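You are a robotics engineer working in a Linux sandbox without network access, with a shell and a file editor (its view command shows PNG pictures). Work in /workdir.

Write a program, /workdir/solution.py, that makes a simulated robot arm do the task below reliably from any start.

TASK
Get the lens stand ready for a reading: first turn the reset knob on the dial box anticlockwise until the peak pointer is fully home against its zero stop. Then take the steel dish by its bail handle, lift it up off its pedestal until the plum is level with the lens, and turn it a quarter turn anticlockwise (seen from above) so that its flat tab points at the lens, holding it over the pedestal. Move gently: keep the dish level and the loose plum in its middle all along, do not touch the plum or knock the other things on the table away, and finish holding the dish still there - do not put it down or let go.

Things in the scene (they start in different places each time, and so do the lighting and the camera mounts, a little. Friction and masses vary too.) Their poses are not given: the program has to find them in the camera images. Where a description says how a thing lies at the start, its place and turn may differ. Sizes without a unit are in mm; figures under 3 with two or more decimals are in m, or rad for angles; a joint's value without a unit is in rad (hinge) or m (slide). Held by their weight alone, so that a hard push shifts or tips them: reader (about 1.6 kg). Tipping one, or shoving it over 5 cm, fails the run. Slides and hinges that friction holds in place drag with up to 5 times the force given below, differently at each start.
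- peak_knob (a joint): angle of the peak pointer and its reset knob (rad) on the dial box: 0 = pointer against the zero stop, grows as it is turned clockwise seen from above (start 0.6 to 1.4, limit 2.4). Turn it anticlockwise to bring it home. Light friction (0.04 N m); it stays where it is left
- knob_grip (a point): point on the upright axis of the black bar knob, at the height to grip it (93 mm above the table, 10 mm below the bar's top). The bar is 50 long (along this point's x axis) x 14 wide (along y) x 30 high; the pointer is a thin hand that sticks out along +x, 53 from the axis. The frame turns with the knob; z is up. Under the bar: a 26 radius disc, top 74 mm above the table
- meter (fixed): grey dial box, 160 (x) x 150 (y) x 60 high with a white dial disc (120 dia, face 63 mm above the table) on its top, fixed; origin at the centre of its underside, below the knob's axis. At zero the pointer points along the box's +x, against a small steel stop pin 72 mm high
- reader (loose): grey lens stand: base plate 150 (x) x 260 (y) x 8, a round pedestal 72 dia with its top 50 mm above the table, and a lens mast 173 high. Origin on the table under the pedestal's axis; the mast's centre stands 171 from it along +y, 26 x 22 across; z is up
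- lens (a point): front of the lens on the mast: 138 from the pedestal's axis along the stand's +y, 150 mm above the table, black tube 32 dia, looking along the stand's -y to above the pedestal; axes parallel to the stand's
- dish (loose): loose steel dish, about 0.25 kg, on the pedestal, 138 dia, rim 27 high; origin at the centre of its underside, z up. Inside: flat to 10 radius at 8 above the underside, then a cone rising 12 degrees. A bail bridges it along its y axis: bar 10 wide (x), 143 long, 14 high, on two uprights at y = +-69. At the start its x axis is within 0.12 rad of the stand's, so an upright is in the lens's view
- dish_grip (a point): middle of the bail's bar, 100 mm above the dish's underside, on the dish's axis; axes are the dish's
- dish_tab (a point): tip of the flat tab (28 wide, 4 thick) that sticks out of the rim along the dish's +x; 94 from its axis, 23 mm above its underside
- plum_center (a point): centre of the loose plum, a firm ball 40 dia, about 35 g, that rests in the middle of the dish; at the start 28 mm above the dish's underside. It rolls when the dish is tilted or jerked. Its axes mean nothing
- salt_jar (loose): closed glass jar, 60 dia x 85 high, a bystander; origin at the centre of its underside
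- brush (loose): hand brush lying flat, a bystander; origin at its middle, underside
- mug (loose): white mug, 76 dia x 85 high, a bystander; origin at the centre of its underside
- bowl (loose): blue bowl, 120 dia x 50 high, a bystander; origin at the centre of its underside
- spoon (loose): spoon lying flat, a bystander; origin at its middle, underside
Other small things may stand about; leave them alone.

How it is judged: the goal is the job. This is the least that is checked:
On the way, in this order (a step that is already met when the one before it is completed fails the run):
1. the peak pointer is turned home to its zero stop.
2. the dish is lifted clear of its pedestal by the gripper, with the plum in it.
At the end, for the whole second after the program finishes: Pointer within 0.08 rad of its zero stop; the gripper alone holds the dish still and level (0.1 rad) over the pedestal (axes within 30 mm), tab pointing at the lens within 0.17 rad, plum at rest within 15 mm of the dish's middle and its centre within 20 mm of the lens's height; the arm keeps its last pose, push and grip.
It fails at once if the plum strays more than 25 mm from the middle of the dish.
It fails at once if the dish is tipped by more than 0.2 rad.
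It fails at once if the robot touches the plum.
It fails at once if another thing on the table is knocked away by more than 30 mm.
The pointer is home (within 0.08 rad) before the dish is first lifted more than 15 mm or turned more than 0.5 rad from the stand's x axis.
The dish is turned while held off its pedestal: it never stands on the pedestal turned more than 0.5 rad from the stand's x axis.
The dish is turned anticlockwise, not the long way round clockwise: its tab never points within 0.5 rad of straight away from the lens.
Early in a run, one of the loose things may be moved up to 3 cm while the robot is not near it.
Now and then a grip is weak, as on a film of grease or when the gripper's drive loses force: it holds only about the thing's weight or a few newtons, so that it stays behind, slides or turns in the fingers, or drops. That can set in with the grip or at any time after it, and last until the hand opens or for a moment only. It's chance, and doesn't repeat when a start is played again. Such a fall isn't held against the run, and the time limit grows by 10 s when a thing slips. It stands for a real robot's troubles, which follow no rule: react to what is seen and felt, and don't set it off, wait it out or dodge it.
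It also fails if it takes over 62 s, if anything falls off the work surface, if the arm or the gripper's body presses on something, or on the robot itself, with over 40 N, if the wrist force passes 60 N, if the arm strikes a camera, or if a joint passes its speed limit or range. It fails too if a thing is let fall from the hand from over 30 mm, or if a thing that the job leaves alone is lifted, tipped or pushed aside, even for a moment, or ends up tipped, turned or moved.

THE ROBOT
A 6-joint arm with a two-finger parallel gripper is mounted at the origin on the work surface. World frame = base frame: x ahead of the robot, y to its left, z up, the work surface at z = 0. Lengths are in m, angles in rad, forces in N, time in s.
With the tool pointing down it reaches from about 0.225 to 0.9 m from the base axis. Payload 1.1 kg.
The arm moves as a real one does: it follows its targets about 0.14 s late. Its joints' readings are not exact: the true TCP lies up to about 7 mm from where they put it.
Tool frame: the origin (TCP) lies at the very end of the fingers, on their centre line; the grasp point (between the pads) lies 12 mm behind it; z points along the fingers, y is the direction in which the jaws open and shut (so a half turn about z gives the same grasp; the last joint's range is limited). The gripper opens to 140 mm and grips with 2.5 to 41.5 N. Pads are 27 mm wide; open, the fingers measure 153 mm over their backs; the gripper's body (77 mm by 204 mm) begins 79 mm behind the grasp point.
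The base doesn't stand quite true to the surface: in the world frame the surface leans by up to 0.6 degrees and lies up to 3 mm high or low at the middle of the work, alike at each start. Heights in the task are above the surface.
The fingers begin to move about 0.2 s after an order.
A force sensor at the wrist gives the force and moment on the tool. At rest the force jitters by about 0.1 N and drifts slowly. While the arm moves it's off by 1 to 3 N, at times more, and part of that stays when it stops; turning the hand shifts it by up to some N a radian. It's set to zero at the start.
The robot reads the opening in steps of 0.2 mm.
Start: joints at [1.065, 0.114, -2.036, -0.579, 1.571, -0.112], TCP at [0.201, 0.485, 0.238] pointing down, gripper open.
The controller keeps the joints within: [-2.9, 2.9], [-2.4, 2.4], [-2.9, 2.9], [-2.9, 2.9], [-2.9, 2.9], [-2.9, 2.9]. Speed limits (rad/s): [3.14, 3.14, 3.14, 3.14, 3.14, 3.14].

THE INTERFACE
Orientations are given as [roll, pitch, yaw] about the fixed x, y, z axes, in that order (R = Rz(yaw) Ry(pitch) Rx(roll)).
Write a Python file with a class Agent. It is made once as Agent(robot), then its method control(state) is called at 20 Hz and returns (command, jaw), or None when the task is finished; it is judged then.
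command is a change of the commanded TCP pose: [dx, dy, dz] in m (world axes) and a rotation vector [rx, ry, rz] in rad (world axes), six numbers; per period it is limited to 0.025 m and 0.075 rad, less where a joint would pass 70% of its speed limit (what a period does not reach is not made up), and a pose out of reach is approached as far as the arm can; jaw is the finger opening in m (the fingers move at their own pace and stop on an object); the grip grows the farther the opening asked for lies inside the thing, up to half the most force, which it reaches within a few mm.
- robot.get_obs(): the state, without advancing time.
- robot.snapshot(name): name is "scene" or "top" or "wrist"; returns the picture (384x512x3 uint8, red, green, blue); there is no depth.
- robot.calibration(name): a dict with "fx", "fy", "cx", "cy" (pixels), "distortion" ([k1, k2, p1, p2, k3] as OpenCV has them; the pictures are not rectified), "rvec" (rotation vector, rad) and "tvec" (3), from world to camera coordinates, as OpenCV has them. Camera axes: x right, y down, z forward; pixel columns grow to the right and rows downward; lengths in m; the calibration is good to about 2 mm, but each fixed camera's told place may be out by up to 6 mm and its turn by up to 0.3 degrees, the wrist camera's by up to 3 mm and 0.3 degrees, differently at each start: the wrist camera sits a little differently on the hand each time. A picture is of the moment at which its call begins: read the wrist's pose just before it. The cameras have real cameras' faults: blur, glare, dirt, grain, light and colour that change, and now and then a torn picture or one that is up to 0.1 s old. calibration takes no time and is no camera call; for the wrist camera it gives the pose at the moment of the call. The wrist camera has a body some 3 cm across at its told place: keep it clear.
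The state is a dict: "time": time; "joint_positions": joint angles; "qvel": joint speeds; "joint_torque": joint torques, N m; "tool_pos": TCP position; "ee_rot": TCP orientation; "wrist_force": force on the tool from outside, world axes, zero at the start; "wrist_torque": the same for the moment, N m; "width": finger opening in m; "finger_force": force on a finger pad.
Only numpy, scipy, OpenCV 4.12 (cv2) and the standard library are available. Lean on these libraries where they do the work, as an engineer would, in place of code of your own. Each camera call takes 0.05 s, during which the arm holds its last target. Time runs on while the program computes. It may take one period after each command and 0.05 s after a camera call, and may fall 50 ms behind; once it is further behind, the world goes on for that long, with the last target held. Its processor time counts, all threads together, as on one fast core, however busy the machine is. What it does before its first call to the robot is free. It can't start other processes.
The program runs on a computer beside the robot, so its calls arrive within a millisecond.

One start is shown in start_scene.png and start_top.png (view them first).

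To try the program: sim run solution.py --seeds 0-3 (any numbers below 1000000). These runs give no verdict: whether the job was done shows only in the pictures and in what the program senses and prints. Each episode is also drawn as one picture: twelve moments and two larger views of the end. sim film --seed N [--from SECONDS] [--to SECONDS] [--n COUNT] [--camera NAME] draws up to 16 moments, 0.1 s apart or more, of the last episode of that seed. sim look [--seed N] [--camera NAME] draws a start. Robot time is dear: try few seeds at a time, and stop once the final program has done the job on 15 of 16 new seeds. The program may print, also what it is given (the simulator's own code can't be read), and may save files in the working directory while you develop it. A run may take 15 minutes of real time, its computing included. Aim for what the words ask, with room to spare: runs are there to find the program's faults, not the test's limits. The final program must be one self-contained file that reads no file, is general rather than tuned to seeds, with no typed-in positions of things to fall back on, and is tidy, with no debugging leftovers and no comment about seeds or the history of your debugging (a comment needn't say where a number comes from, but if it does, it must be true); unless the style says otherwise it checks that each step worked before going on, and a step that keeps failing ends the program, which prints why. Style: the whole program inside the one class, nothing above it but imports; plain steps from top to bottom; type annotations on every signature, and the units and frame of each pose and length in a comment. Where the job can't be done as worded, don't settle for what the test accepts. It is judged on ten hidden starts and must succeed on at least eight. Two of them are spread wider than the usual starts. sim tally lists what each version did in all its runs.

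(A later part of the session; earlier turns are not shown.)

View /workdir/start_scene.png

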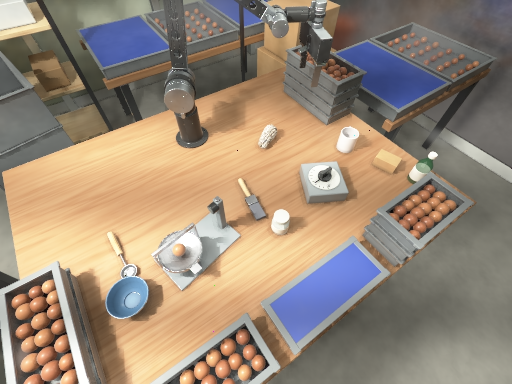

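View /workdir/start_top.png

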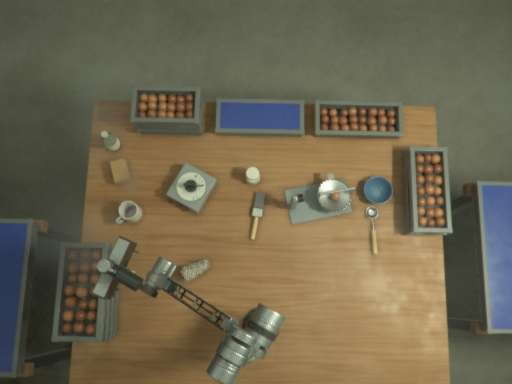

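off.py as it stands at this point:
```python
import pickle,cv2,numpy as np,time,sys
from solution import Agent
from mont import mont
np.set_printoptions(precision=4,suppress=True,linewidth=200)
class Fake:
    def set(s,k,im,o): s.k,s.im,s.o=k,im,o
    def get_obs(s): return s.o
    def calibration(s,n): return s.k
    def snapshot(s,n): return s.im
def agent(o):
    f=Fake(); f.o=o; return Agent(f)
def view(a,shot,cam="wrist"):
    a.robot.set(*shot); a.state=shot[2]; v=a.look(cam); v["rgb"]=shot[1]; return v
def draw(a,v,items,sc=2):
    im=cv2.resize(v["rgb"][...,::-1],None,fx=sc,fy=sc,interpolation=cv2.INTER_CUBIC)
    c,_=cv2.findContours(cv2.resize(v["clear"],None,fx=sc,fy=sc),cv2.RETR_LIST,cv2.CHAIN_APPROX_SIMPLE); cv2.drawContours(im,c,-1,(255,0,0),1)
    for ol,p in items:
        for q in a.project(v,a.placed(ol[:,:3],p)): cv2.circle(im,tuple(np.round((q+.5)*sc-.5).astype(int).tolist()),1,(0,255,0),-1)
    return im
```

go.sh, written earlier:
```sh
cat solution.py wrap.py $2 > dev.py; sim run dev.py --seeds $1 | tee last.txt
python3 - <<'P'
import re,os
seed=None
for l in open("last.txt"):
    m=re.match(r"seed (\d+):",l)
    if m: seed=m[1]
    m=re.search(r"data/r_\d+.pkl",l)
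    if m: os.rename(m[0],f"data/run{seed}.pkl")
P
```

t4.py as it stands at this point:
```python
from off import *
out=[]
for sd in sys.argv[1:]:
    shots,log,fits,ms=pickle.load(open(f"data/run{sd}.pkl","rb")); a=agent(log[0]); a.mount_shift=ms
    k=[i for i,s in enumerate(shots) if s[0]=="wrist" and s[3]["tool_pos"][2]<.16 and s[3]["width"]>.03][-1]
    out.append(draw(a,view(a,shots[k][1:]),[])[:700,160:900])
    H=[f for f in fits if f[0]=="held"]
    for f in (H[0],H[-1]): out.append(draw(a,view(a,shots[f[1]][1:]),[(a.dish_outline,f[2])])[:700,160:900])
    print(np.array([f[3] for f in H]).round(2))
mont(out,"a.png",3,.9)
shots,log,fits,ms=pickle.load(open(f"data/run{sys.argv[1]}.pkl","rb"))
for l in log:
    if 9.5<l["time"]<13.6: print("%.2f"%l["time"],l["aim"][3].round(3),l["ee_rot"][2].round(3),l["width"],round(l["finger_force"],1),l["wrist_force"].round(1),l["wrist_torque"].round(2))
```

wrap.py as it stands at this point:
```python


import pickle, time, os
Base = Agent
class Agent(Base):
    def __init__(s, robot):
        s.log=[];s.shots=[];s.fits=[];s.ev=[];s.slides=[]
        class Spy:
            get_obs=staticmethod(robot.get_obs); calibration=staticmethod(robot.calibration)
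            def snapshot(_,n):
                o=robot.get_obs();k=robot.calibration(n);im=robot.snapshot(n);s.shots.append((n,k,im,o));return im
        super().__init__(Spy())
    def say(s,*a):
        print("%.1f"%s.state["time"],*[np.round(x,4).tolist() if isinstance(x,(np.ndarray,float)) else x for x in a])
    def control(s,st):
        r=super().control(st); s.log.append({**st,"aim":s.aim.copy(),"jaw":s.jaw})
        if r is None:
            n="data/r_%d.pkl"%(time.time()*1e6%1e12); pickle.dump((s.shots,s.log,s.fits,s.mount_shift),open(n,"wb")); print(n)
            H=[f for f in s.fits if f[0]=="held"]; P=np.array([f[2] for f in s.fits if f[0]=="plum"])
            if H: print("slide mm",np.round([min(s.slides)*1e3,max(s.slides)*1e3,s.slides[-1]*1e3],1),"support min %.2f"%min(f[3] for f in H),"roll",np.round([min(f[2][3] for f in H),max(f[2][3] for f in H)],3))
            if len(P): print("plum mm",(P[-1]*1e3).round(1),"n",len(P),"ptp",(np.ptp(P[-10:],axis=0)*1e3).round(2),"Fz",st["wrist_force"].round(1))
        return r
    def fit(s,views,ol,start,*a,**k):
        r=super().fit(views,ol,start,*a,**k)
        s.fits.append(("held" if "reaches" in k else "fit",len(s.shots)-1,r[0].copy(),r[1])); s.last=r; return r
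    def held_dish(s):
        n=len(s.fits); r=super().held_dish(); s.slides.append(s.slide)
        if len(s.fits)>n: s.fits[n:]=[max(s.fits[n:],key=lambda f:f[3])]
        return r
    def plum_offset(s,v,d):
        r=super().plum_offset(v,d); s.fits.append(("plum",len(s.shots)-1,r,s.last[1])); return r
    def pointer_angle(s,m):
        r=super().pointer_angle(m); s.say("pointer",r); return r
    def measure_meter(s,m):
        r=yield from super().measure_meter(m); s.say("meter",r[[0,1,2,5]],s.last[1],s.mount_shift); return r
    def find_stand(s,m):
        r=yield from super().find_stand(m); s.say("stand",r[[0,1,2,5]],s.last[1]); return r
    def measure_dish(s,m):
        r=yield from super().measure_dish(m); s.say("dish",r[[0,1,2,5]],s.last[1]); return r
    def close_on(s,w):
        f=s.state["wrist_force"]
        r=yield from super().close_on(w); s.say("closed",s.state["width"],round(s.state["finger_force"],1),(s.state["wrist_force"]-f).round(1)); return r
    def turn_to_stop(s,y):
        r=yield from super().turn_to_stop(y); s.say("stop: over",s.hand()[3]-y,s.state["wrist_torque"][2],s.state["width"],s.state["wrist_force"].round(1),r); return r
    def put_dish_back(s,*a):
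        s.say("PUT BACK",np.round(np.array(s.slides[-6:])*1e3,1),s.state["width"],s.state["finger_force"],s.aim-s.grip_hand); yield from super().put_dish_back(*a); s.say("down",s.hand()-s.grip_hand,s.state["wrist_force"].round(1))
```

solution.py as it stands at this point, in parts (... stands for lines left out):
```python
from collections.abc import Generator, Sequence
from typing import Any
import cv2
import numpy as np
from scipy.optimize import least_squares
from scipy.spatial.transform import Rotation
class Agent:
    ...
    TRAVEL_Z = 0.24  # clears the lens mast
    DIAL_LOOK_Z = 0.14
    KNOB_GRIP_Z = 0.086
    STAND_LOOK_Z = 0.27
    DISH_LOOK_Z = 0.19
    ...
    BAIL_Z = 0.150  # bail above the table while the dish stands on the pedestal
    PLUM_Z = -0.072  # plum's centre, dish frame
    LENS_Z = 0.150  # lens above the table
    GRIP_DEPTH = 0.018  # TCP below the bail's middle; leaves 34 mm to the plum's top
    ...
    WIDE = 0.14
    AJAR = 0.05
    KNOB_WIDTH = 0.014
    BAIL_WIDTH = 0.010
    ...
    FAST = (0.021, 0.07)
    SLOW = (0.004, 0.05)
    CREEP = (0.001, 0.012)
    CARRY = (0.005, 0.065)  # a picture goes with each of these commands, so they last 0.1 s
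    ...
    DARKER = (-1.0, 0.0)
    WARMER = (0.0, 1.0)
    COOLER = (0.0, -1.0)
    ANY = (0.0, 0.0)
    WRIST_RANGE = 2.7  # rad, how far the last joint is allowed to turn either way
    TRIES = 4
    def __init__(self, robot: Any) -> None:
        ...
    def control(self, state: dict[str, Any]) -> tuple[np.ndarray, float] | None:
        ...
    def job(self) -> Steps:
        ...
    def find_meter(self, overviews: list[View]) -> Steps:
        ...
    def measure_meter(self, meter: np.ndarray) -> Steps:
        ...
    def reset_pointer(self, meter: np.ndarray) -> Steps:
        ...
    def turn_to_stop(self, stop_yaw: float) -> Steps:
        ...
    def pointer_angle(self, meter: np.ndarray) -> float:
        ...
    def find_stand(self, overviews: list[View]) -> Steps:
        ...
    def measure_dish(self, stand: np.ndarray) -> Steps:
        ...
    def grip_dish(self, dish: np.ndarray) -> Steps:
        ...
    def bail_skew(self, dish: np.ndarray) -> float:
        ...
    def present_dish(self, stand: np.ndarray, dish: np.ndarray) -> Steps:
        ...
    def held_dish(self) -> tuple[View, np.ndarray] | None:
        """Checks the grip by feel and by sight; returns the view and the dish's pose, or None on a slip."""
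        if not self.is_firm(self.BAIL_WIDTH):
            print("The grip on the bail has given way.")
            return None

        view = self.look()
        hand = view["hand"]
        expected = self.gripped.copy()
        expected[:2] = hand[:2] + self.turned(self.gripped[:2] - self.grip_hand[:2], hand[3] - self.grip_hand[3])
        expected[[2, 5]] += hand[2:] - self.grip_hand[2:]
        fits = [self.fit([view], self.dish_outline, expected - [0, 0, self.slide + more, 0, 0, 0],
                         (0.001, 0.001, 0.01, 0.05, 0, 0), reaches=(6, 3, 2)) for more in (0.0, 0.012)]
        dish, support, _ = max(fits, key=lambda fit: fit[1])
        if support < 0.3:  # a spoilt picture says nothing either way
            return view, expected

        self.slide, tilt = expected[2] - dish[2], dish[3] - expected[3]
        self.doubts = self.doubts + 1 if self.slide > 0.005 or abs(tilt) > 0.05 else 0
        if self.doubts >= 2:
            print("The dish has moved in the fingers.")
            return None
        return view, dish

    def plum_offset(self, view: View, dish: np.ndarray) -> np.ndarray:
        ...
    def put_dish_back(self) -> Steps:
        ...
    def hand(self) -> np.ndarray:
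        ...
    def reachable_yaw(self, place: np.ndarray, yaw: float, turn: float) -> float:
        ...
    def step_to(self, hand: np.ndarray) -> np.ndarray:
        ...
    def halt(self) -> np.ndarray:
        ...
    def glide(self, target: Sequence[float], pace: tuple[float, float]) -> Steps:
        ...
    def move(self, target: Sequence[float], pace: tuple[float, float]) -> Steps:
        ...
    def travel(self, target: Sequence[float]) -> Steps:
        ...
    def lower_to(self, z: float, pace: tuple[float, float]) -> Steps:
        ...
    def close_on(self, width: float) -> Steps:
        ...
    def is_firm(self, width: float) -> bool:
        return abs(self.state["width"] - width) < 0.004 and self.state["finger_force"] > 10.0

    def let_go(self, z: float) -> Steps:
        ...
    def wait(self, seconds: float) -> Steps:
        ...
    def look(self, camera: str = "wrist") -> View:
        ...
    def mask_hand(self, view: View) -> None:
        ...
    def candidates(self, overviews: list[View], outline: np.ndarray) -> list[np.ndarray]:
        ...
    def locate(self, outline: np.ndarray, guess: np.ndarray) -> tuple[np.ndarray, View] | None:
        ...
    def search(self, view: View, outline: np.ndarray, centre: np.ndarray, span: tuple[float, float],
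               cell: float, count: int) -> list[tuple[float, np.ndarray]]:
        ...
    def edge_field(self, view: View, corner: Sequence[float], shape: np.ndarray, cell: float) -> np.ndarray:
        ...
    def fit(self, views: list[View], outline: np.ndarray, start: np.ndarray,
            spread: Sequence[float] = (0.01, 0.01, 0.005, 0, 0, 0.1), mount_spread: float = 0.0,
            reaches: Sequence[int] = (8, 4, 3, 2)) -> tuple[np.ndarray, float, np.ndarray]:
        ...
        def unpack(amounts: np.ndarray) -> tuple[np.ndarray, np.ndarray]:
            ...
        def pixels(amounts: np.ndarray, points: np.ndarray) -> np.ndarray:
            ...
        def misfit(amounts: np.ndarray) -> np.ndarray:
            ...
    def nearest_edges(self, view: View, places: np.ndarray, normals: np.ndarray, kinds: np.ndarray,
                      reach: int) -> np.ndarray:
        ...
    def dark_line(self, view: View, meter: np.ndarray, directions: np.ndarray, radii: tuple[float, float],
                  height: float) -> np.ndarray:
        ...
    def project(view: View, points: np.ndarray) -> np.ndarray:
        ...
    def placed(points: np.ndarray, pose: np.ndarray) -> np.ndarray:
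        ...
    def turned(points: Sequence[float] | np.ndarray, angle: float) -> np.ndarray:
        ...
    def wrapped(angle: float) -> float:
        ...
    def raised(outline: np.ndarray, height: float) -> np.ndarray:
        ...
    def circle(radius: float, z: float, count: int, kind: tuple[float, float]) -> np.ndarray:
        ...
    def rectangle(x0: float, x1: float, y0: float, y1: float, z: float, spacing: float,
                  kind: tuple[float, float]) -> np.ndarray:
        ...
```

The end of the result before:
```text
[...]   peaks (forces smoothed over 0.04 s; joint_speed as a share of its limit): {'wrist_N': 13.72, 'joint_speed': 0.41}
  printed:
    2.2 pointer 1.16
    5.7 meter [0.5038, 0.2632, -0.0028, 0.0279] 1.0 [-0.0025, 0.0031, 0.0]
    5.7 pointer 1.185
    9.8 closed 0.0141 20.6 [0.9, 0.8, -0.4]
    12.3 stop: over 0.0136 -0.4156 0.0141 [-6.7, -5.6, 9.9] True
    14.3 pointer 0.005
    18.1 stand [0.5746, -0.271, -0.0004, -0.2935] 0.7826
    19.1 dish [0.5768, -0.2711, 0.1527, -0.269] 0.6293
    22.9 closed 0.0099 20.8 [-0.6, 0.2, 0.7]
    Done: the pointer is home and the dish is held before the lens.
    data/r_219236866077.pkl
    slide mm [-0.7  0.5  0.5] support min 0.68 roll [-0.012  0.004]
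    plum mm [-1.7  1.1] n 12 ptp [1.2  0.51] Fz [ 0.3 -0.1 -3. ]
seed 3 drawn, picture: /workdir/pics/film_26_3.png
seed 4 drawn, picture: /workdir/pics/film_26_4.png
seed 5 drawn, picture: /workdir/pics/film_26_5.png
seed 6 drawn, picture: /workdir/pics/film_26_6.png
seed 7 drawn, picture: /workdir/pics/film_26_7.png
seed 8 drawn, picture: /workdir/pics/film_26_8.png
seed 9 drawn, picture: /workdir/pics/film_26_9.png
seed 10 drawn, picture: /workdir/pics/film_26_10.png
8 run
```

```bash
cd /workdir; python3 - <<'E'
import pickle
shots,log,fits,ms=pickle.load(open("data/run7.pkl","rb"))
print([(round(l["time"],2),round(l["finger_force"],1)) for l in log if 23.3<l["time"]<24.9])
E
mk(){ cat > $1 <<E

Logged = Agent
class Agent(Logged):
    WRIST_RANGE=$4
    n=0; left=0; blind=0
    def held_dish(s):
        s.n+=1
        if s.n==$2: s.left=$3; s.blind=$5; s.say("INJECT",s.aim-s.grip_hand)
        return super().held_dish()
    def is_firm(s,w):
        if s.blind>0: s.blind-=1; return abs(s.state["width"]-w)<.004
        return super().is_firm(w)
    def control(s,st):
        r=super().control(st)
        if r is not None and s.left>0: s.left-=1; return r[0],$6
        return r
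E
}
mk injA.py 48 1 2.7 12 0.0101; mk injB.py 14 4 2.7 12 0.013; mk injC.py 50 5 1.9 12 0.013
bash go.sh 1 injA.py;  bash go.sh 2 injB.py; bash go.sh 4 injC.py
```

```text
[(23.32, 0.0), (23.38, 0.0), (23.43, 0.0), (23.48, 0.0), (23.52, 0.0), (23.57, 0.0), (23.62, 0.0), (23.68, 0.0), (23.73, 0.3), (23.77, 20.8), (23.82, 20.8), (23.88, 20.8), (23.93, 20.8), (23.98, 10.9), (24.02, 9.7), (24.07, 9.6), (24.12, 9.5), (24.18, 9.5), (24.23, 9.5), (24.27, 9.5), (24.32, 9.5), (24.38, 9.5), (24.43, 9.5), (24.48, 9.5), (24.52, 9.5), (24.57, 9.5), (24.62, 0.0), (24.68, 0.0), (24.73, 0.0), (24.77, 0.0), (24.82, 0.0), (24.88, 0.0)]
seed 1: stopped at 45.15 s: the program stopped with an error, or used up its computing time (45.15 s, 0.7 s of it while the program computed)
  peaks (forces smoothed over 0.04 s; joint_speed as a share of its limit): {'wrist_N': 10.86, 'joint_speed': 0.57}
  printed:
    Traceback (most recent call last):
      File "/workdir/dev.py", line 679, in control
        r=super().control(st)
      File "/workdir/dev.py", line 637, in control
        n="data/r_%d.pkl"%(time.time()*1e6%1e12); pickle.dump((s.shots,s.log,s.fits,s.mount_shift),open(n,"wb")); print(n)
                                                  ~~~~~~~~~~~^^^^^^^^^^^^^^^^^^^^^^^^^^^^^^^^^^^^^^^^^^^^^^^^^^^
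    OSError: [Errno 27] File too large
    3.5 pointer 0.885
    7.5 meter [0.5761, -0.1422, 0.0001, -0.1961] 1.0 [-0.0024, 0.0027, 0.0]
    7.5 pointer 0.91
    11.6 closed 0.0139 20.7 [-3.7, 0.5, 5.4]
    13.7 stop: over 0.0114 -0.5412 0.0141 [-6.0, 0.4, 7.1] True
    15.7 pointer 0.015
    18.6 stand [0.5706, 0.1639, 0.001, 0.3482] 0.7935
    19.6 dish [0.5674, 0.1633, 0.1518, 0.3103] 0.6395
    23.4 closed 0.0099 20.8 [0.3, -0.2, 0.1]
    28.3 INJECT [0.0021, 0.0007, 0.0721, 0.958]
    The dish has moved in the fingers.
    28.8 PUT BACK [-0.0, 0.2, 0.1, -0.0, 5.5, 5.4] 0.0099 20.7502 [0.0027, 0.0009, 0.0721, 1.2421]
    31.4 down [0.0013, 0.0003, 0.0061, -0.0001] [-2.1, 0.3, 5.9]
    33.4 dish [0.5678, 0.1634, 0.1516, 0.3139] 0.6962
    37.2 closed 0.0099 20.7 [0.2, -0.3, -0.0]
    Done: the pointer is home and the dish is held before the lens.
seed 1 drawn, picture: /workdir/pics/film_27_1.png
1 run
seed 2: stopped at 38.80 s: the program stopped with an error, or used up its computing time (38.8 s, 0.7 s of it while the program computed)
  peaks (forces smoothed over 0.04 s; joint_speed as a share of its limit): {'wrist_N': 9.63, 'joint_speed': 0.41}
  printed:
    Traceback (most recent call last):
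      File "/workdir/dev.py", line 679, in control
        r=super().control(st)
      File "/workdir/dev.py", line 637, in control
        n="data/r_%d.pkl"%(time.time()*1e6%1e12); pickle.dump((s.shots,s.log,s.fits,s.mount_shift),open(n,"wb")); print(n)
                                                  ~~~~~~~~~~~^^^^^^^^^^^^^^^^^^^^^^^^^^^^^^^^^^^^^^^^^^^^^^^^^^^
    OSError: [Errno 27] File too large
    2.4 pointer 1.13
    6.4 meter [0.4762, 0.1711, -0.0017, -0.851] 0.9928 [0.0004, 0.0037, 0.0]
    6.4 pointer 1.145
    10.5 closed 0.0139 20.8 [4.5, -0.9, -1.1]
    12.9 stop: over 0.0128 -0.6165 0.0141 [-3.3, -3.5, 7.7] True
    14.9 pointer 0.02
    18.2 stand [0.5469, -0.2891, 0.0007, -0.3421] 0.7717
    19.2 dish [0.5487, -0.2889, 0.151, -0.3614] 0.5986
    23.1 closed 0.0099 20.7 [-0.0, -0.6, 0.2]
    24.6 INJECT [-0.0001, -0.0002, 0.0428, -0.0]
    The grip on the bail has given way.
    25.4 PUT BACK [11.5, 11.5, 11.5, 11.5, 11.5, 11.5] 0.001 0.0 [-0.0001, -0.0002, 0.0696, -0.0]
    25.4 down [0.0001, -0.0001, 0.0684, 0.0001] [-0.6, 0.0, -0.4]
    27.0 dish [0.5411, -0.2862, 0.1512, -0.356] 0.6279
    30.9 closed 0.0099 20.8 [-0.0, 0.1, -0.4]
    Done: the pointer is home and the dish is held before the lens.
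seed 2 drawn, picture: /workdir/pics/film_28_2.png
1 run
seed 4: stopped at 40.25 s: the program stopped with an error, or used up its computing time (40.25 s, 0.75 s of it while the program computed)
  peaks (forces smoothed over 0.04 s; joint_speed as a share of its limit): {'wrist_N': 13.81, 'joint_speed': 0.41}
  printed:
    Traceback (most recent call last):
      File "/workdir/dev.py", line 679, in control
        r=super().control(st)
      File "/workdir/dev.py", line 637, in control
        n="data/r_%d.pkl"%(time.time()*1e6%1e12); pickle.dump((s.shots,s.log,s.fits,s.mount_shift),open(n,"wb")); print(n)
                                                  ~~~~~~~~~~~^^^^^^^^^^^^^^^^^^^^^^^^^^^^^^^^^^^^^^^^^^^^^^^^^^^
    OSError: [Errno 27] File too large
    2.3 pointer 1.315
    5.8 meter [0.5156, 0.209, -0.0029, 0.0692] 1.0 [-0.0003, 0.0008, 0.0]
    5.8 pointer 1.325
    9.9 closed 0.0139 20.7 [1.7, 0.8, -0.4]
    12.6 stop: over 0.0125 -0.5578 0.0141 [-7.3, -3.4, 10.7] True
    14.6 pointer -0.005
    18.5 stand [0.5929, -0.1604, -0.0009, -0.3467] 0.7935
    19.6 dish [0.5941, -0.1584, 0.1504, -0.3738] 0.6224
    23.4 closed 0.0099 20.7 [-0.2, 0.2, 0.1]
    28.5 INJECT [-0.0004, -0.0013, 0.0721, 1.0691]
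    The grip on the bail has given way.
    29.4 PUT BACK [12.1, 12.1, 12.1, 12.1, 12.1, 12.1] 0.001 0.0 [-0.0006, -0.0019, 0.0721, 1.4857]
    29.5 down [0.0006, -0.0011, 0.0736, 1.4656] [0.3, 0.5, -0.3]
    31.3 dish [0.5963, -0.1533, 0.147, 0.8448] 0.5568
    35.2 closed 0.0097 20.7 [-0.2, -0.1, -0.1]
    Done: the pointer is home and the dish is held before the lens.
seed 4 drawn, picture: /workdir/pics/film_29_4.png
1 run
```

View /workdir/pics/film_29_4.png

```bash
cd /workdir; rm -f data/r_*.pkl; sim film --seed 4 --from 28.5 --to 31 --n 12 --camera wrist; cat solution.py | sed -n 1,290p
```

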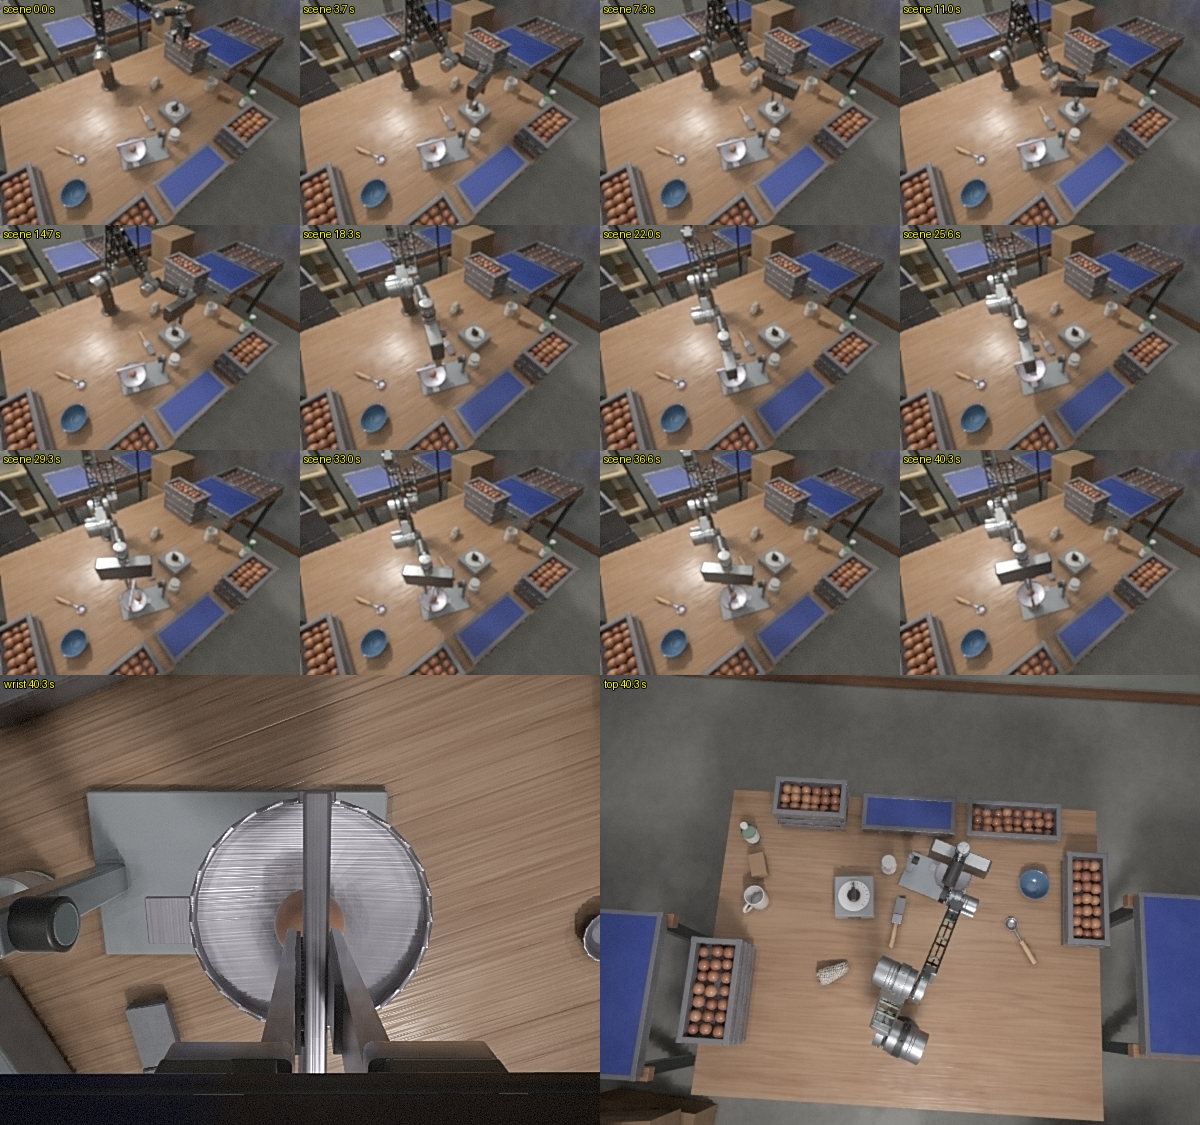

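```text
picture: /workdir/pics/part_0_4.png
from collections.abc import Generator, Sequence
from typing import Any

import cv2
import numpy as np
from scipy.optimize import least_squares
from scipy.spatial.transform import Rotation


class Agent:
    """Turns the peak pointer home, then lifts the dish to the lens and turns its tab to it.

    Lengths are in m, angles in rad, forces in N and times in s throughout.
    pose:    [x, y, z, roll, pitch, yaw] of a thing, world frame.
    hand:    [x, y, z, yaw] of the TCP, world frame, fingers pointing down; yaw is not wrapped.
    outline: rows of [x, y, z, direction of the outward normal, *kind of edge], in the thing's own frame.
    view:    one picture, its camera's calibration and the hand at that moment.
    """

    Steps = Generator[np.ndarray, None, Any]  # yields one command per period
    View = dict[str, Any]

    # Heights of the TCP above the table, m.
    TRAVEL_Z = 0.24  # clears the lens mast
    DIAL_LOOK_Z = 0.14
    KNOB_GRIP_Z = 0.086
    STAND_LOOK_Z = 0.27
    DISH_LOOK_Z = 0.19

    # The dish's frame here has its origin in the middle of the bail's bar. Heights, m.
    BAIL_Z = 0.150  # bail above the table while the dish stands on the pedestal
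    PLUM_Z = -0.072  # plum's centre, dish frame
    LENS_Z = 0.150  # lens above the table
    GRIP_DEPTH = 0.018  # TCP below the bail's middle; leaves 34 mm to the plum's top

    # Finger openings, m.
    WIDE = 0.14
    AJAR = 0.05
    KNOB_WIDTH = 0.014
    BAIL_WIDTH = 0.010

    # Greatest step of the hand per command: (m, rad).
    FAST = (0.021, 0.07)
    SLOW = (0.004, 0.05)
    CREEP = (0.001, 0.012)
    CARRY = (0.005, 0.065)  # a picture goes with each of these commands, so they last 0.1 s

    # Kinds of edge: how (brightness, warmth) change on crossing it outwards.
    DARKER = (-1.0, 0.0)
    WARMER = (0.0, 1.0)
    COOLER = (0.0, -1.0)
    ANY = (0.0, 0.0)

    WRIST_RANGE = 2.7  # rad, how far the last joint is allowed to turn either way
    TRIES = 4

    def __init__(self, robot: Any) -> None:
        self.robot = robot

        # Dial box and lens stand: origins on the table, as in the task.
        self.meter_outline = np.vstack([
            self.rectangle(-0.080, 0.080, -0.075, 0.075, 0.058, 0.009, self.WARMER),  # just under its top
            self.circle(0.0608, 0.063, 72, self.DARKER),  # the white dial looks a little larger than it is
        ])
        self.plate_outline = self.rectangle(-0.075, 0.075, -0.070, 0.190, 0.008, 0.009, self.WARMER)
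        self.plum_outline = self.circle(0.020, 0.0, 32, self.COOLER)
        tab = self.rectangle(0.070, 0.094, -0.014, 0.014, -0.075, 0.003, self.ANY)
        self.dish_outline = np.vstack([
            self.circle(0.069, -0.073, 60, self.WARMER),
            tab[tab[:, 0] > 0.072],
            self.rectangle(-0.005, 0.005, -0.0715, 0.0715, 0.004, 0.005, self.ANY),
        ])
        self.loaded_dish_outline = np.vstack([self.dish_outline, self.raised(self.plum_outline, self.PLUM_Z)])
        self.stand_outline = np.vstack([self.plate_outline, self.raised(self.loaded_dish_outline, self.BAIL_Z)])

        self.mount_shift = np.zeros(3)  # m, camera frame: correction of the wrist camera's told place
        self.jaw = self.WIDE
        self.state = robot.get_obs()
        self.aim = self.hand()  # the hand as last commanded
        self.grip_hand = self.aim  # the hand when it took the dish
        self.gripped = np.zeros(6)  # the dish's pose at that moment
        self.slide = 0.0  # m, how far the dish has sunk in the fingers since
        self.doubts = 0  # pictures in a row that showed it moved in the fingers
        self.steps = self.job()

    def control(self, state: dict[str, Any]) -> tuple[np.ndarray, float] | None:
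        self.state = state
        try:
            return next(self.steps), self.jaw
        except StopIteration:
            print("Done: the pointer is home and the dish is held before the lens.")
        except RuntimeError as reason:
            print(f"Stopped: {reason}.")
        return None

    # ------------------------------------------------------------------ the job

    def job(self) -> Steps:
        overviews = [self.look("top"), self.look("scene")]

        meter = yield from self.find_meter(overviews)
        meter = yield from self.measure_meter(meter)
        yield from self.reset_pointer(meter)

        stand = yield from self.find_stand(overviews)
        for _ in range(self.TRIES):
            dish = yield from self.measure_dish(stand)
            if (yield from self.grip_dish(dish)):
                if (yield from self.present_dish(stand, dish)):
                    return
                yield from self.put_dish_back()
            yield from self.let_go(dish[2] - self.BAIL_Z + self.DISH_LOOK_Z)
        raise RuntimeError("the dish kept slipping from the grip")

    # ------------------------------------------------------------------ the knob

    def find_meter(self, overviews: list[View]) -> Steps:
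        """Visits the likeliest places until the wrist camera sees the dial box; returns its pose."""
        for guess in self.candidates(overviews, self.meter_outline):
            yield from self.travel([*guess[:2], self.TRAVEL_Z, np.arctan2(guess[1], guess[0])])
            found = self.locate(self.meter_outline, guess)
            if found is None:
                continue
            meter, view = found

            # The box looks alike at every quarter turn; its scale of ticks runs clockwise from +x.
            quarters = meter[5] + np.arange(4) * np.pi / 2
            ticks = [self.dark_line(view, meter, zero - np.linspace(0, 2.4, 9), (0.048, 0.054), 0.063).mean()
                     for zero in quarters]
            meter[5] = quarters[np.argmax(ticks)]
            if max(ticks) > 0.01:
                return self.fit([view], self.meter_outline, meter)[0]
        raise RuntimeError("the dial box was not found")

    def measure_meter(self, meter: np.ndarray) -> Steps:
        """Sees the dial with the hand turned two ways, which also shows how the camera is mounted."""
        for _ in range(self.TRIES):
            angle = self.pointer_angle(meter)
            grip_yaw = self.reachable_yaw(meter, meter[5] - angle, angle)
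            other_yaw = grip_yaw + np.copysign(np.pi / 2, self.state["joint_positions"][0] - grip_yaw)
            views = []
            for yaw in (other_yaw, grip_yaw):
                yield from self.move([*meter[:2], meter[2] + self.DIAL_LOOK_Z, yaw], self.FAST)
                views += [self.look(), self.look()]
            pose, support, shift = self.fit(views, self.meter_outline, meter, mount_spread=0.003)
            if support > 0.6:
                self.mount_shift += shift
                return pose
        raise RuntimeError("the dial box could not be measured from close by")

    def reset_pointer(self, meter: np.ndarray) -> Steps:
        """Grips and turns the knob until the pointer is seen at its zero stop."""
        angle = self.pointer_angle(meter)
        for _ in range(self.TRIES):
            yaw = self.reachable_yaw(meter, meter[5] - angle, angle)
            self.jaw = self.AJAR
            yield from self.move([*meter[:2], meter[2] + self.DIAL_LOOK_Z, yaw], self.FAST)
            stop_felt = False
            if (yield from self.lower_to(meter[2] + self.KNOB_GRIP_Z, self.SLOW)):
                if (yield from self.close_on(self.KNOB_WIDTH)):
                    stop_felt = yield from self.turn_to_stop(yaw + angle)
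            yield from self.let_go(meter[2] + self.DIAL_LOOK_Z)

            yield from self.move([*self.aim[:3], self.reachable_yaw(meter, meter[5], 0.0)], self.FAST)
            angle = self.pointer_angle(meter)
            if angle < (0.065 if stop_felt else 0.03):  # the stop pin's shadow blurs the reading
                return
            print(f"The pointer is still {angle:.2f} rad from its stop.")
        raise RuntimeError("the pointer would not go home")

    def turn_to_stop(self, stop_yaw: float) -> Steps:
        """Turns the hand anticlockwise to the stop, expected at stop_yaw; returns whether it was felt."""
        for command in self.glide([*self.aim[:3], max(self.aim[3], stop_yaw - 0.12)], self.SLOW):
            yield command
            if not self.is_firm(self.KNOB_WIDTH):
                print("The grip on the knob has given way.")
                return False
        while self.aim[3] < stop_yaw + 0.2:
            yield self.step_to(self.aim + [0, 0, 0, self.CREEP[1]])
            if self.state["wrist_torque"][2] < -0.35:  # N m, well above the knob's drag
                return True
        return False

    def pointer_angle(self, meter: np.ndarray) -> float:
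        """Reads the pointer: rad clockwise from its zero stop."""
        angles = np.arange(-0.1, 2.5, 0.005)
        darkness = np.median([self.dark_line(self.look(), meter, meter[5] - angles, (0.031, 0.051), 0.069)
                              for _ in range(3)], axis=0)
        if darkness.max() < 0.05:
            raise RuntimeError("the pointer cannot be seen")
        return float(angles[darkness.argmax()])

    # ------------------------------------------------------------------ the dish

    def find_stand(self, overviews: list[View]) -> Steps:
        """Visits the likeliest places until the wrist camera sees the lens stand; returns its pose."""
        for guess in self.candidates(overviews, self.stand_outline):
            over_plate = guess[:2] + self.turned([0.0, 0.03], guess[5])
            yaw = self.reachable_yaw(guess, guess[5] - np.pi / 2, np.pi / 2)
            yield from self.travel([*over_plate, self.STAND_LOOK_Z, yaw])
            found = self.locate(self.stand_outline, guess)
            if found is not None:
                # The dish may sit askew, so the base plate alone gives the stand's pose.
                stand, view = found
                stand = self.search(view, self.plate_outline, stand[:3], (0.036, 0.036), 0.003, 1)[0][1]
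                return self.fit([view], self.plate_outline, stand)[0]
        raise RuntimeError("the lens stand was not found")

    def measure_dish(self, stand: np.ndarray) -> Steps:
        """Lines the hand up over the bail and returns the dish's pose."""
        on_pedestal = stand + [0, 0, self.BAIL_Z, 0, 0, 0]
        for _ in range(self.TRIES):
            found = self.locate(self.loaded_dish_outline, on_pedestal)
            if found is None:
                yield from self.wait(0.5)
                continue
            dish = found[0]
            turn = self.wrapped(stand[5] + np.pi / 2 - dish[5])
            yaw = self.reachable_yaw(dish, dish[5] - np.pi / 2, turn)
            yield from self.move([*dish[:2], stand[2] + self.DISH_LOOK_Z, yaw], self.FAST)
            views = [self.look(), self.look()]
            # Highlights along the bail can pass for its edges, so several starts are compared.
            fits = [self.fit(views, self.dish_outline, dish + [0, 0, 0, 0, 0, nudge]) for nudge in (-0.03, 0, 0.03)]
            dish, support, _ = max(fits, key=lambda fit: fit[1])
            if support > 0.35 and abs(dish[2] - on_pedestal[2]) < 0.012:
                return dish
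        raise RuntimeError("the dish is not seen standing on its pedestal")

    def grip_dish(self, dish: np.ndarray) -> Steps:
        """Takes the bail by its middle; returns whether the grip is firm."""
        self.jaw = self.AJAR
        yield from self.move([*dish[:2], self.aim[2], self.aim[3] - self.bail_skew(dish)], self.SLOW)
        if not (yield from self.lower_to(dish[2] - self.GRIP_DEPTH, self.SLOW)):
            return False
        return (yield from self.close_on(self.BAIL_WIDTH))

    def bail_skew(self, dish: np.ndarray) -> float:
        """How far the pads are turned anticlockwise from lying along the bail, rad."""
        return self.wrapped(2 * (self.aim[3] - dish[5] + np.pi / 2)) / 2

    def present_dish(self, stand: np.ndarray, dish: np.ndarray) -> Steps:
        """Lifts the dish, turns its tab to the lens and holds it still; returns False if it slips."""
        self.grip_hand = self.hand()
        views = [self.look() for _ in range(3)]
        squared = np.array([*dish[:5], dish[5] + self.bail_skew(dish)])  # the pads have squared the bail up
        self.gripped = self.fit(views, self.dish_outline, squared, (0.001, 0.001, 0.003, 0.01, 0, 0))[0]
        self.slide = 0.0
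        self.doubts = 0

        lift = self.LENS_Z - (self.BAIL_Z + self.PLUM_Z)
        turn = self.wrapped(stand[5] + np.pi / 2 - self.gripped[5])
        lifted = self.aim + [0, 0, lift, 0]
        turned = np.array([*stand[:2], lifted[2], lifted[3] + turn])
        for target in (lifted, turned):
            for command in self.glide(target, self.CARRY):
                yield command
                if self.held_dish() is None:
                    return False

        # Hold still until the plum has lain at rest for a second.
        track = []  # the plum's place from the dish's axis, m, world axes
        for _ in range(50):
            yield np.zeros(6)
            held = self.held_dish()
            if held is None:
                return False
            track.append(self.plum_offset(*held))
            if len(track) >= 12 and self.doubts == 0 and np.std(track[-10:], axis=0).max() < 0.001:
                if np.linalg.norm(track[-1]) > 0.015:
                    raise RuntimeError("the plum is not in the middle of the dish")
                return True
        raise RuntimeError("the plum does not come to rest")

    def held_dish(self) -> tuple[View, np.ndarray] | None:
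        """Checks the grip by feel and by sight; returns the view and the dish's pose, or None on a slip."""
        if not self.is_firm(self.BAIL_WIDTH):
            print("The grip on the bail has given way.")
            return None

        view = self.look()
        hand = view["hand"]
        expected = self.gripped.copy()
        expected[:2] = hand[:2] + self.turned(self.gripped[:2] - self.grip_hand[:2], hand[3] - self.grip_hand[3])
        expected[[2, 5]] += hand[2:] - self.grip_hand[2:]
        fits = [self.fit([view], self.dish_outline, expected - [0, 0, self.slide + more, 0, 0, 0],
                         (0.001, 0.001, 0.01, 0.05, 0, 0), reaches=(6, 3, 2)) for more in (0.0, 0.012)]
        dish, support, _ = max(fits, key=lambda fit: fit[1])
        if support < 0.3:  # a spoilt picture says nothing either way
            return view, expected
```

```bash
cd /workdir; cat > t5.py <<'E'
from off import *
for sd in (0,4,6,8,9):
    shots,log,fits,ms=pickle.load(open(f"data/run{sd}.pkl","rb")); a=agent(log[0]); a.mount_shift=ms
    H=[f for f in fits if f[0]=="held"]; P=[]
    for f in H:
        v=view(a,shots[f[1]][1:]); P.append(a.turned(a.plum_offset(v,f[2]),-f[2][5])*1e3)
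    P=np.array(P); np.set_printoptions(precision=1); print(sd,"x",P[:-12:4,0],P[-12:,0]);print("  y",P[:-12:4,1],P[-12:,1])
E
python3 t5.py
python3 - <<'E'
s=open("solution.py").read()
def rep(a,b,n=1):
    global s
    assert s.count(a)==n,(s.count(a),a); s=s.replace(a,b)
def between(a,b,new):
    global s
    i=s.index(a);j=s.index(b,i); s=s[:i]+new+s[j:]
rep("angle = self.pointer_angle(meter)","angle = yield from self.pointer_angle(meter)",3)
between("    def pointer_angle","    # ------------------------------------------------------------------ the dish",'''    def pointer_angle(self, meter: np.ndarray) -> Steps:
        """Reads the pointer and returns its angle, rad clockwise from the zero stop."""
        angles = np.arange(-0.1, 2.5, 0.005)
        for _ in range(self.TRIES):
            darkness = np.median([self.dark_line(self.look(), meter, meter[5] - angles, (0.031, 0.051), 0.069)
                                  for _ in range(3)], axis=0)
            if darkness.max() > 0.06:
                return float(angles[darkness.argmax()])
            # Glare or dirt may hide it: look again from another side.
            yield from self.move(self.aim + [0, 0, 0, np.copysign(0.5, self.state["joint_positions"][5])], self.FAST)
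        raise RuntimeError("the pointer cannot be seen")

''')
between("        if support < 0.3:  # a spoilt","        if self.doubts >= 2",'''        if support > 0.3:
            self.slide, tilt = expected[2] - dish[2], dish[3] - expected[3]
            self.doubts = self.doubts + 1 if self.slide > 0.005 or abs(tilt) > 0.05 else 0
        else:  # a spoilt picture raises no doubt, but does not clear one either
            dish = expected
            self.doubts += self.doubts > 0
''')
rep('''        return abs(self.state["width"] - width) < 0.004 and self.state["finger_force"] > 10.0''','''        """Whether the fingers hold something this wide with close to their full 20 N."""
        return abs(self.state["width"] - width) < 0.004 and self.state["finger_force"] > 15.0''')
open("solution.py","w").write(s)
s=open("wrap.py").read()
rep("r=super().pointer_angle(m)","r=yield from super().pointer_angle(m)")
rep("pickle.dump((s.shots,","pickle.dump(([(a,b,cv2.imencode('.jpg',c,[1,95])[1],d) for a,b,c,d in s.shots],")
rep("""s.say("closed",""","""s.say("closed q6",round(s.state["joint_positions"][5],2),""")
open("wrap.py","w").write(s)
E
cat > injD.py <<'E'

Logged = Agent
class Agent(Logged):
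    def reachable_yaw(s,place,yaw,turn):
        s.WRIST_RANGE = 0.0 if turn>0 else 2.7
        return super().reachable_yaw(place,yaw,turn)
E
bash go.sh 7 injD.py
```

```text
0 x [-1.9 -2.5 -1.8 -2.2 -2.  -1.8 -2.2 -1.7 -1.6 -1.5 -1.4 -1.  -1.3 -1.  -1.5 -1.1] [-1.2 -1.7 -1.9 -1.1 -1.5 -1.6 -0.9 -1.2 -1.1 -1.8 -1.2 -1.4]
  y [2.7 2.7 2.2 2.5 2.4 2.4 2.7 1.7 2.2 2.6 3.  2.8 2.8 3.1 2.4 3.1] [3.1 1.5 2.4 2.6 2.5 2.6 3.1 1.9 2.6 1.8 2.  2.7]
4 x [ 1.1  0.8  0.9  1.   0.8  0.9  0.7  1.   0.9  0.9  1.   0.7  0.2  0.2 -0.5  0.4  0.6] [1.3 1.3 0.9 0.6 1.1 1.1 0.9 1.3 1.1 0.1 1.1 1.3]
  y [1.8 2.1 2.1 1.8 2.2 2.2 2.5 1.8 2.  1.8 1.7 2.9 2.8 3.6 3.2 4.  4.3] [4.2 4.2 4.8 4.3 4.2 4.1 4.3 4.4 4.6 3.8 4.2 4.3]
6 x [1.7 1.3 2.5 1.4 1.3 2.2 1.6 1.7 1.7 1.3 1.3 0.4 1.6 1.5 0.3 0.6 1.7] [1.6 0.9 1.4 1.  0.9 0.6 1.7 1.3 1.2 1.6 1.2 1.1]
  y [2.3 2.5 0.5 2.4 1.8 1.6 2.4 2.5 2.2 2.  1.3 2.9 1.6 1.9 1.3 1.2 0.4] [ 2.3  1.6  3.8  2.6  2.1  2.  -0.   1.2  2.3  1.6  2.3  1.7]
8 x [-1.2 -1.3 -1.2 -1.  -1.  -1.  -1.  -1.2 -1.  -0.9 -1.1 -1.3 -1.4 -1.3 -1.1 -1.  -0.6] [-0.8 -0.6 -0.8 -0.8 -0.6 -0.9 -0.5 -0.5 -0.9 -0.8 -0.8 -0.8]
  y [1.7 2.  1.4 0.9 1.1 1.3 1.4 1.9 0.8 0.7 1.4 1.5 2.1 2.5 2.7 2.9 2.7] [2.6 2.9 2.7 2.7 2.2 3.  2.6 2.6 2.7 2.6 2.7 2.9]
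9 x [ 0.9  0.7  0.9  0.2  0.3  1.3  0.   0.   0.5 -0.2 -0.1  0.4  0.8  1.1  1.2  1.4  1.5] [1.4 1.4 1.  1.1 1.3 1.3 1.2 1.  1.2 1.3 1.3 1.4]
  y [2.9 3.7 3.2 2.8 3.3 3.4 2.6 2.5 3.1 2.8 2.6 2.3 3.4 3.1 3.6 3.3 2.8] [3.3 2.8 2.7 2.7 2.7 2.6 2.7 2.8 3.  2.6 2.7 2.8]
seed 7: stopped at 13.22 s: joint 5 passed its speed limit (13.22 s, 0.23 s of it while the program computed)
  peaks (forces smoothed over 0.04 s; joint_speed as a share of its limit): {'wrist_N': 50.66, 'joint_speed': 1.29}
  printed:
    3.6 pointer 1.24
    7.4 meter [0.5123, -0.1904, 0.0015, -0.0889] 1.0 [-0.0008, 0.0017, 0.0]
    7.4 pointer 1.245
    11.5 closed q6 -2.27 0.0139 20.7 [-3.4, 0.9, 5.7]
seed 7 drawn, picture: /workdir/pics/film_30_7.png
1 run
```

```bash
cd /workdir; python3 - <<'E'
s=open("solution.py").read()
a="""            if len(track) >= 12 and self.doubts == 0 and np.std(track[-10:], axis=0).max() < 0.001:
                if np.linalg.norm(track[-1]) > 0.015:
"""
b="""            if len(track) < 12 or self.doubts > 0:
                continue
            places = np.median(np.reshape(track[-12:], (3, 4, 2)), axis=1)  # over three spells of 0.4 s
            if np.ptp(places, axis=0).max() < 0.001:
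                if np.linalg.norm(places[-1]) > 0.015:
"""
assert a in s; open("solution.py","w").write(s.replace(a,b))
E
printf '\nLogged = Agent\nclass Agent(Logged):\n    WRIST_RANGE=2.0\n' > injD.py; bash go.sh 2,7 injD.py
```

```text
seed 2: ran (35.91 s, 0.81 s of it while the program computed)
  peaks (forces smoothed over 0.04 s; joint_speed as a share of its limit): {'wrist_N': 11.54, 'joint_speed': 0.43}
  printed:
    2.4 pointer 1.13
    6.4 meter [0.4762, 0.1712, -0.0015, -0.8518] 0.9982 [0.0005, 0.0036, 0.0]
    6.4 pointer 1.15
    10.5 closed q6 -0.91 0.0139 20.8 [4.6, -1.5, -1.5]
    12.9 stop: over 0.0125 -0.5795 0.0141 [-3.7, -4.8, 8.5] True
    18.4 pointer 0.015
    21.8 stand [0.547, -0.289, 0.0006, -0.3425] 0.7717
    22.8 dish [0.5488, -0.2889, 0.1512, -0.3607] 0.5612
    26.6 closed q6 1.35 0.0099 20.7 [0.1, -0.1, 0.2]
    Done: the pointer is home and the dish is held before the lens.
    data/r_219625996686.pkl
    slide mm [-1.3  0.6 -0.7] support min 0.59 roll [-0.016  0.018]
    plum mm [-0.8  0.8] n 12 ptp [0.65 0.63] Fz [-0.4 -0.2 -3.3]
seed 7: ran (33.72 s, 0.78 s of it while the program computed)
  peaks (forces smoothed over 0.04 s; joint_speed as a share of its limit): {'wrist_N': 13.41, 'joint_speed': 0.41}
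  printed:
    3.6 pointer 1.24
    7.4 meter [0.5122, -0.1905, 0.0015, 6.195] 1.0 [-0.0009, 0.0017, 0.0]
    7.4 pointer 1.255
    11.5 closed q6 0.88 0.0139 20.7 [-5.2, 1.3, 8.6]
    14.0 stop: over 0.0003 -0.3523 0.0139 [-6.7, 1.1, 8.7] True
    16.0 pointer 0.005
    19.5 stand [0.5182, 0.277, 0.0017, -0.2307] 0.6413
    20.5 dish [0.5188, 0.2768, 0.1523, -0.2944] 0.7109
    24.3 closed q6 -0.89 0.0099 20.8 [-0.1, 0.0, 0.1]
    Done: the pointer is home and the dish is held before the lens.
    data/r_219625252443.pkl
    slide mm [-1.1  0.9  0.8] support min 0.68 roll [-0.028  0.004]
    plum mm [ 1.8 -0.9] n 12 ptp [0.6  0.71] Fz [-0.4  0.1 -3. ]
seed 2 drawn, picture: /workdir/pics/film_32_2.png
seed 7 drawn, picture: /workdir/pics/film_32_7.png
2 run
```

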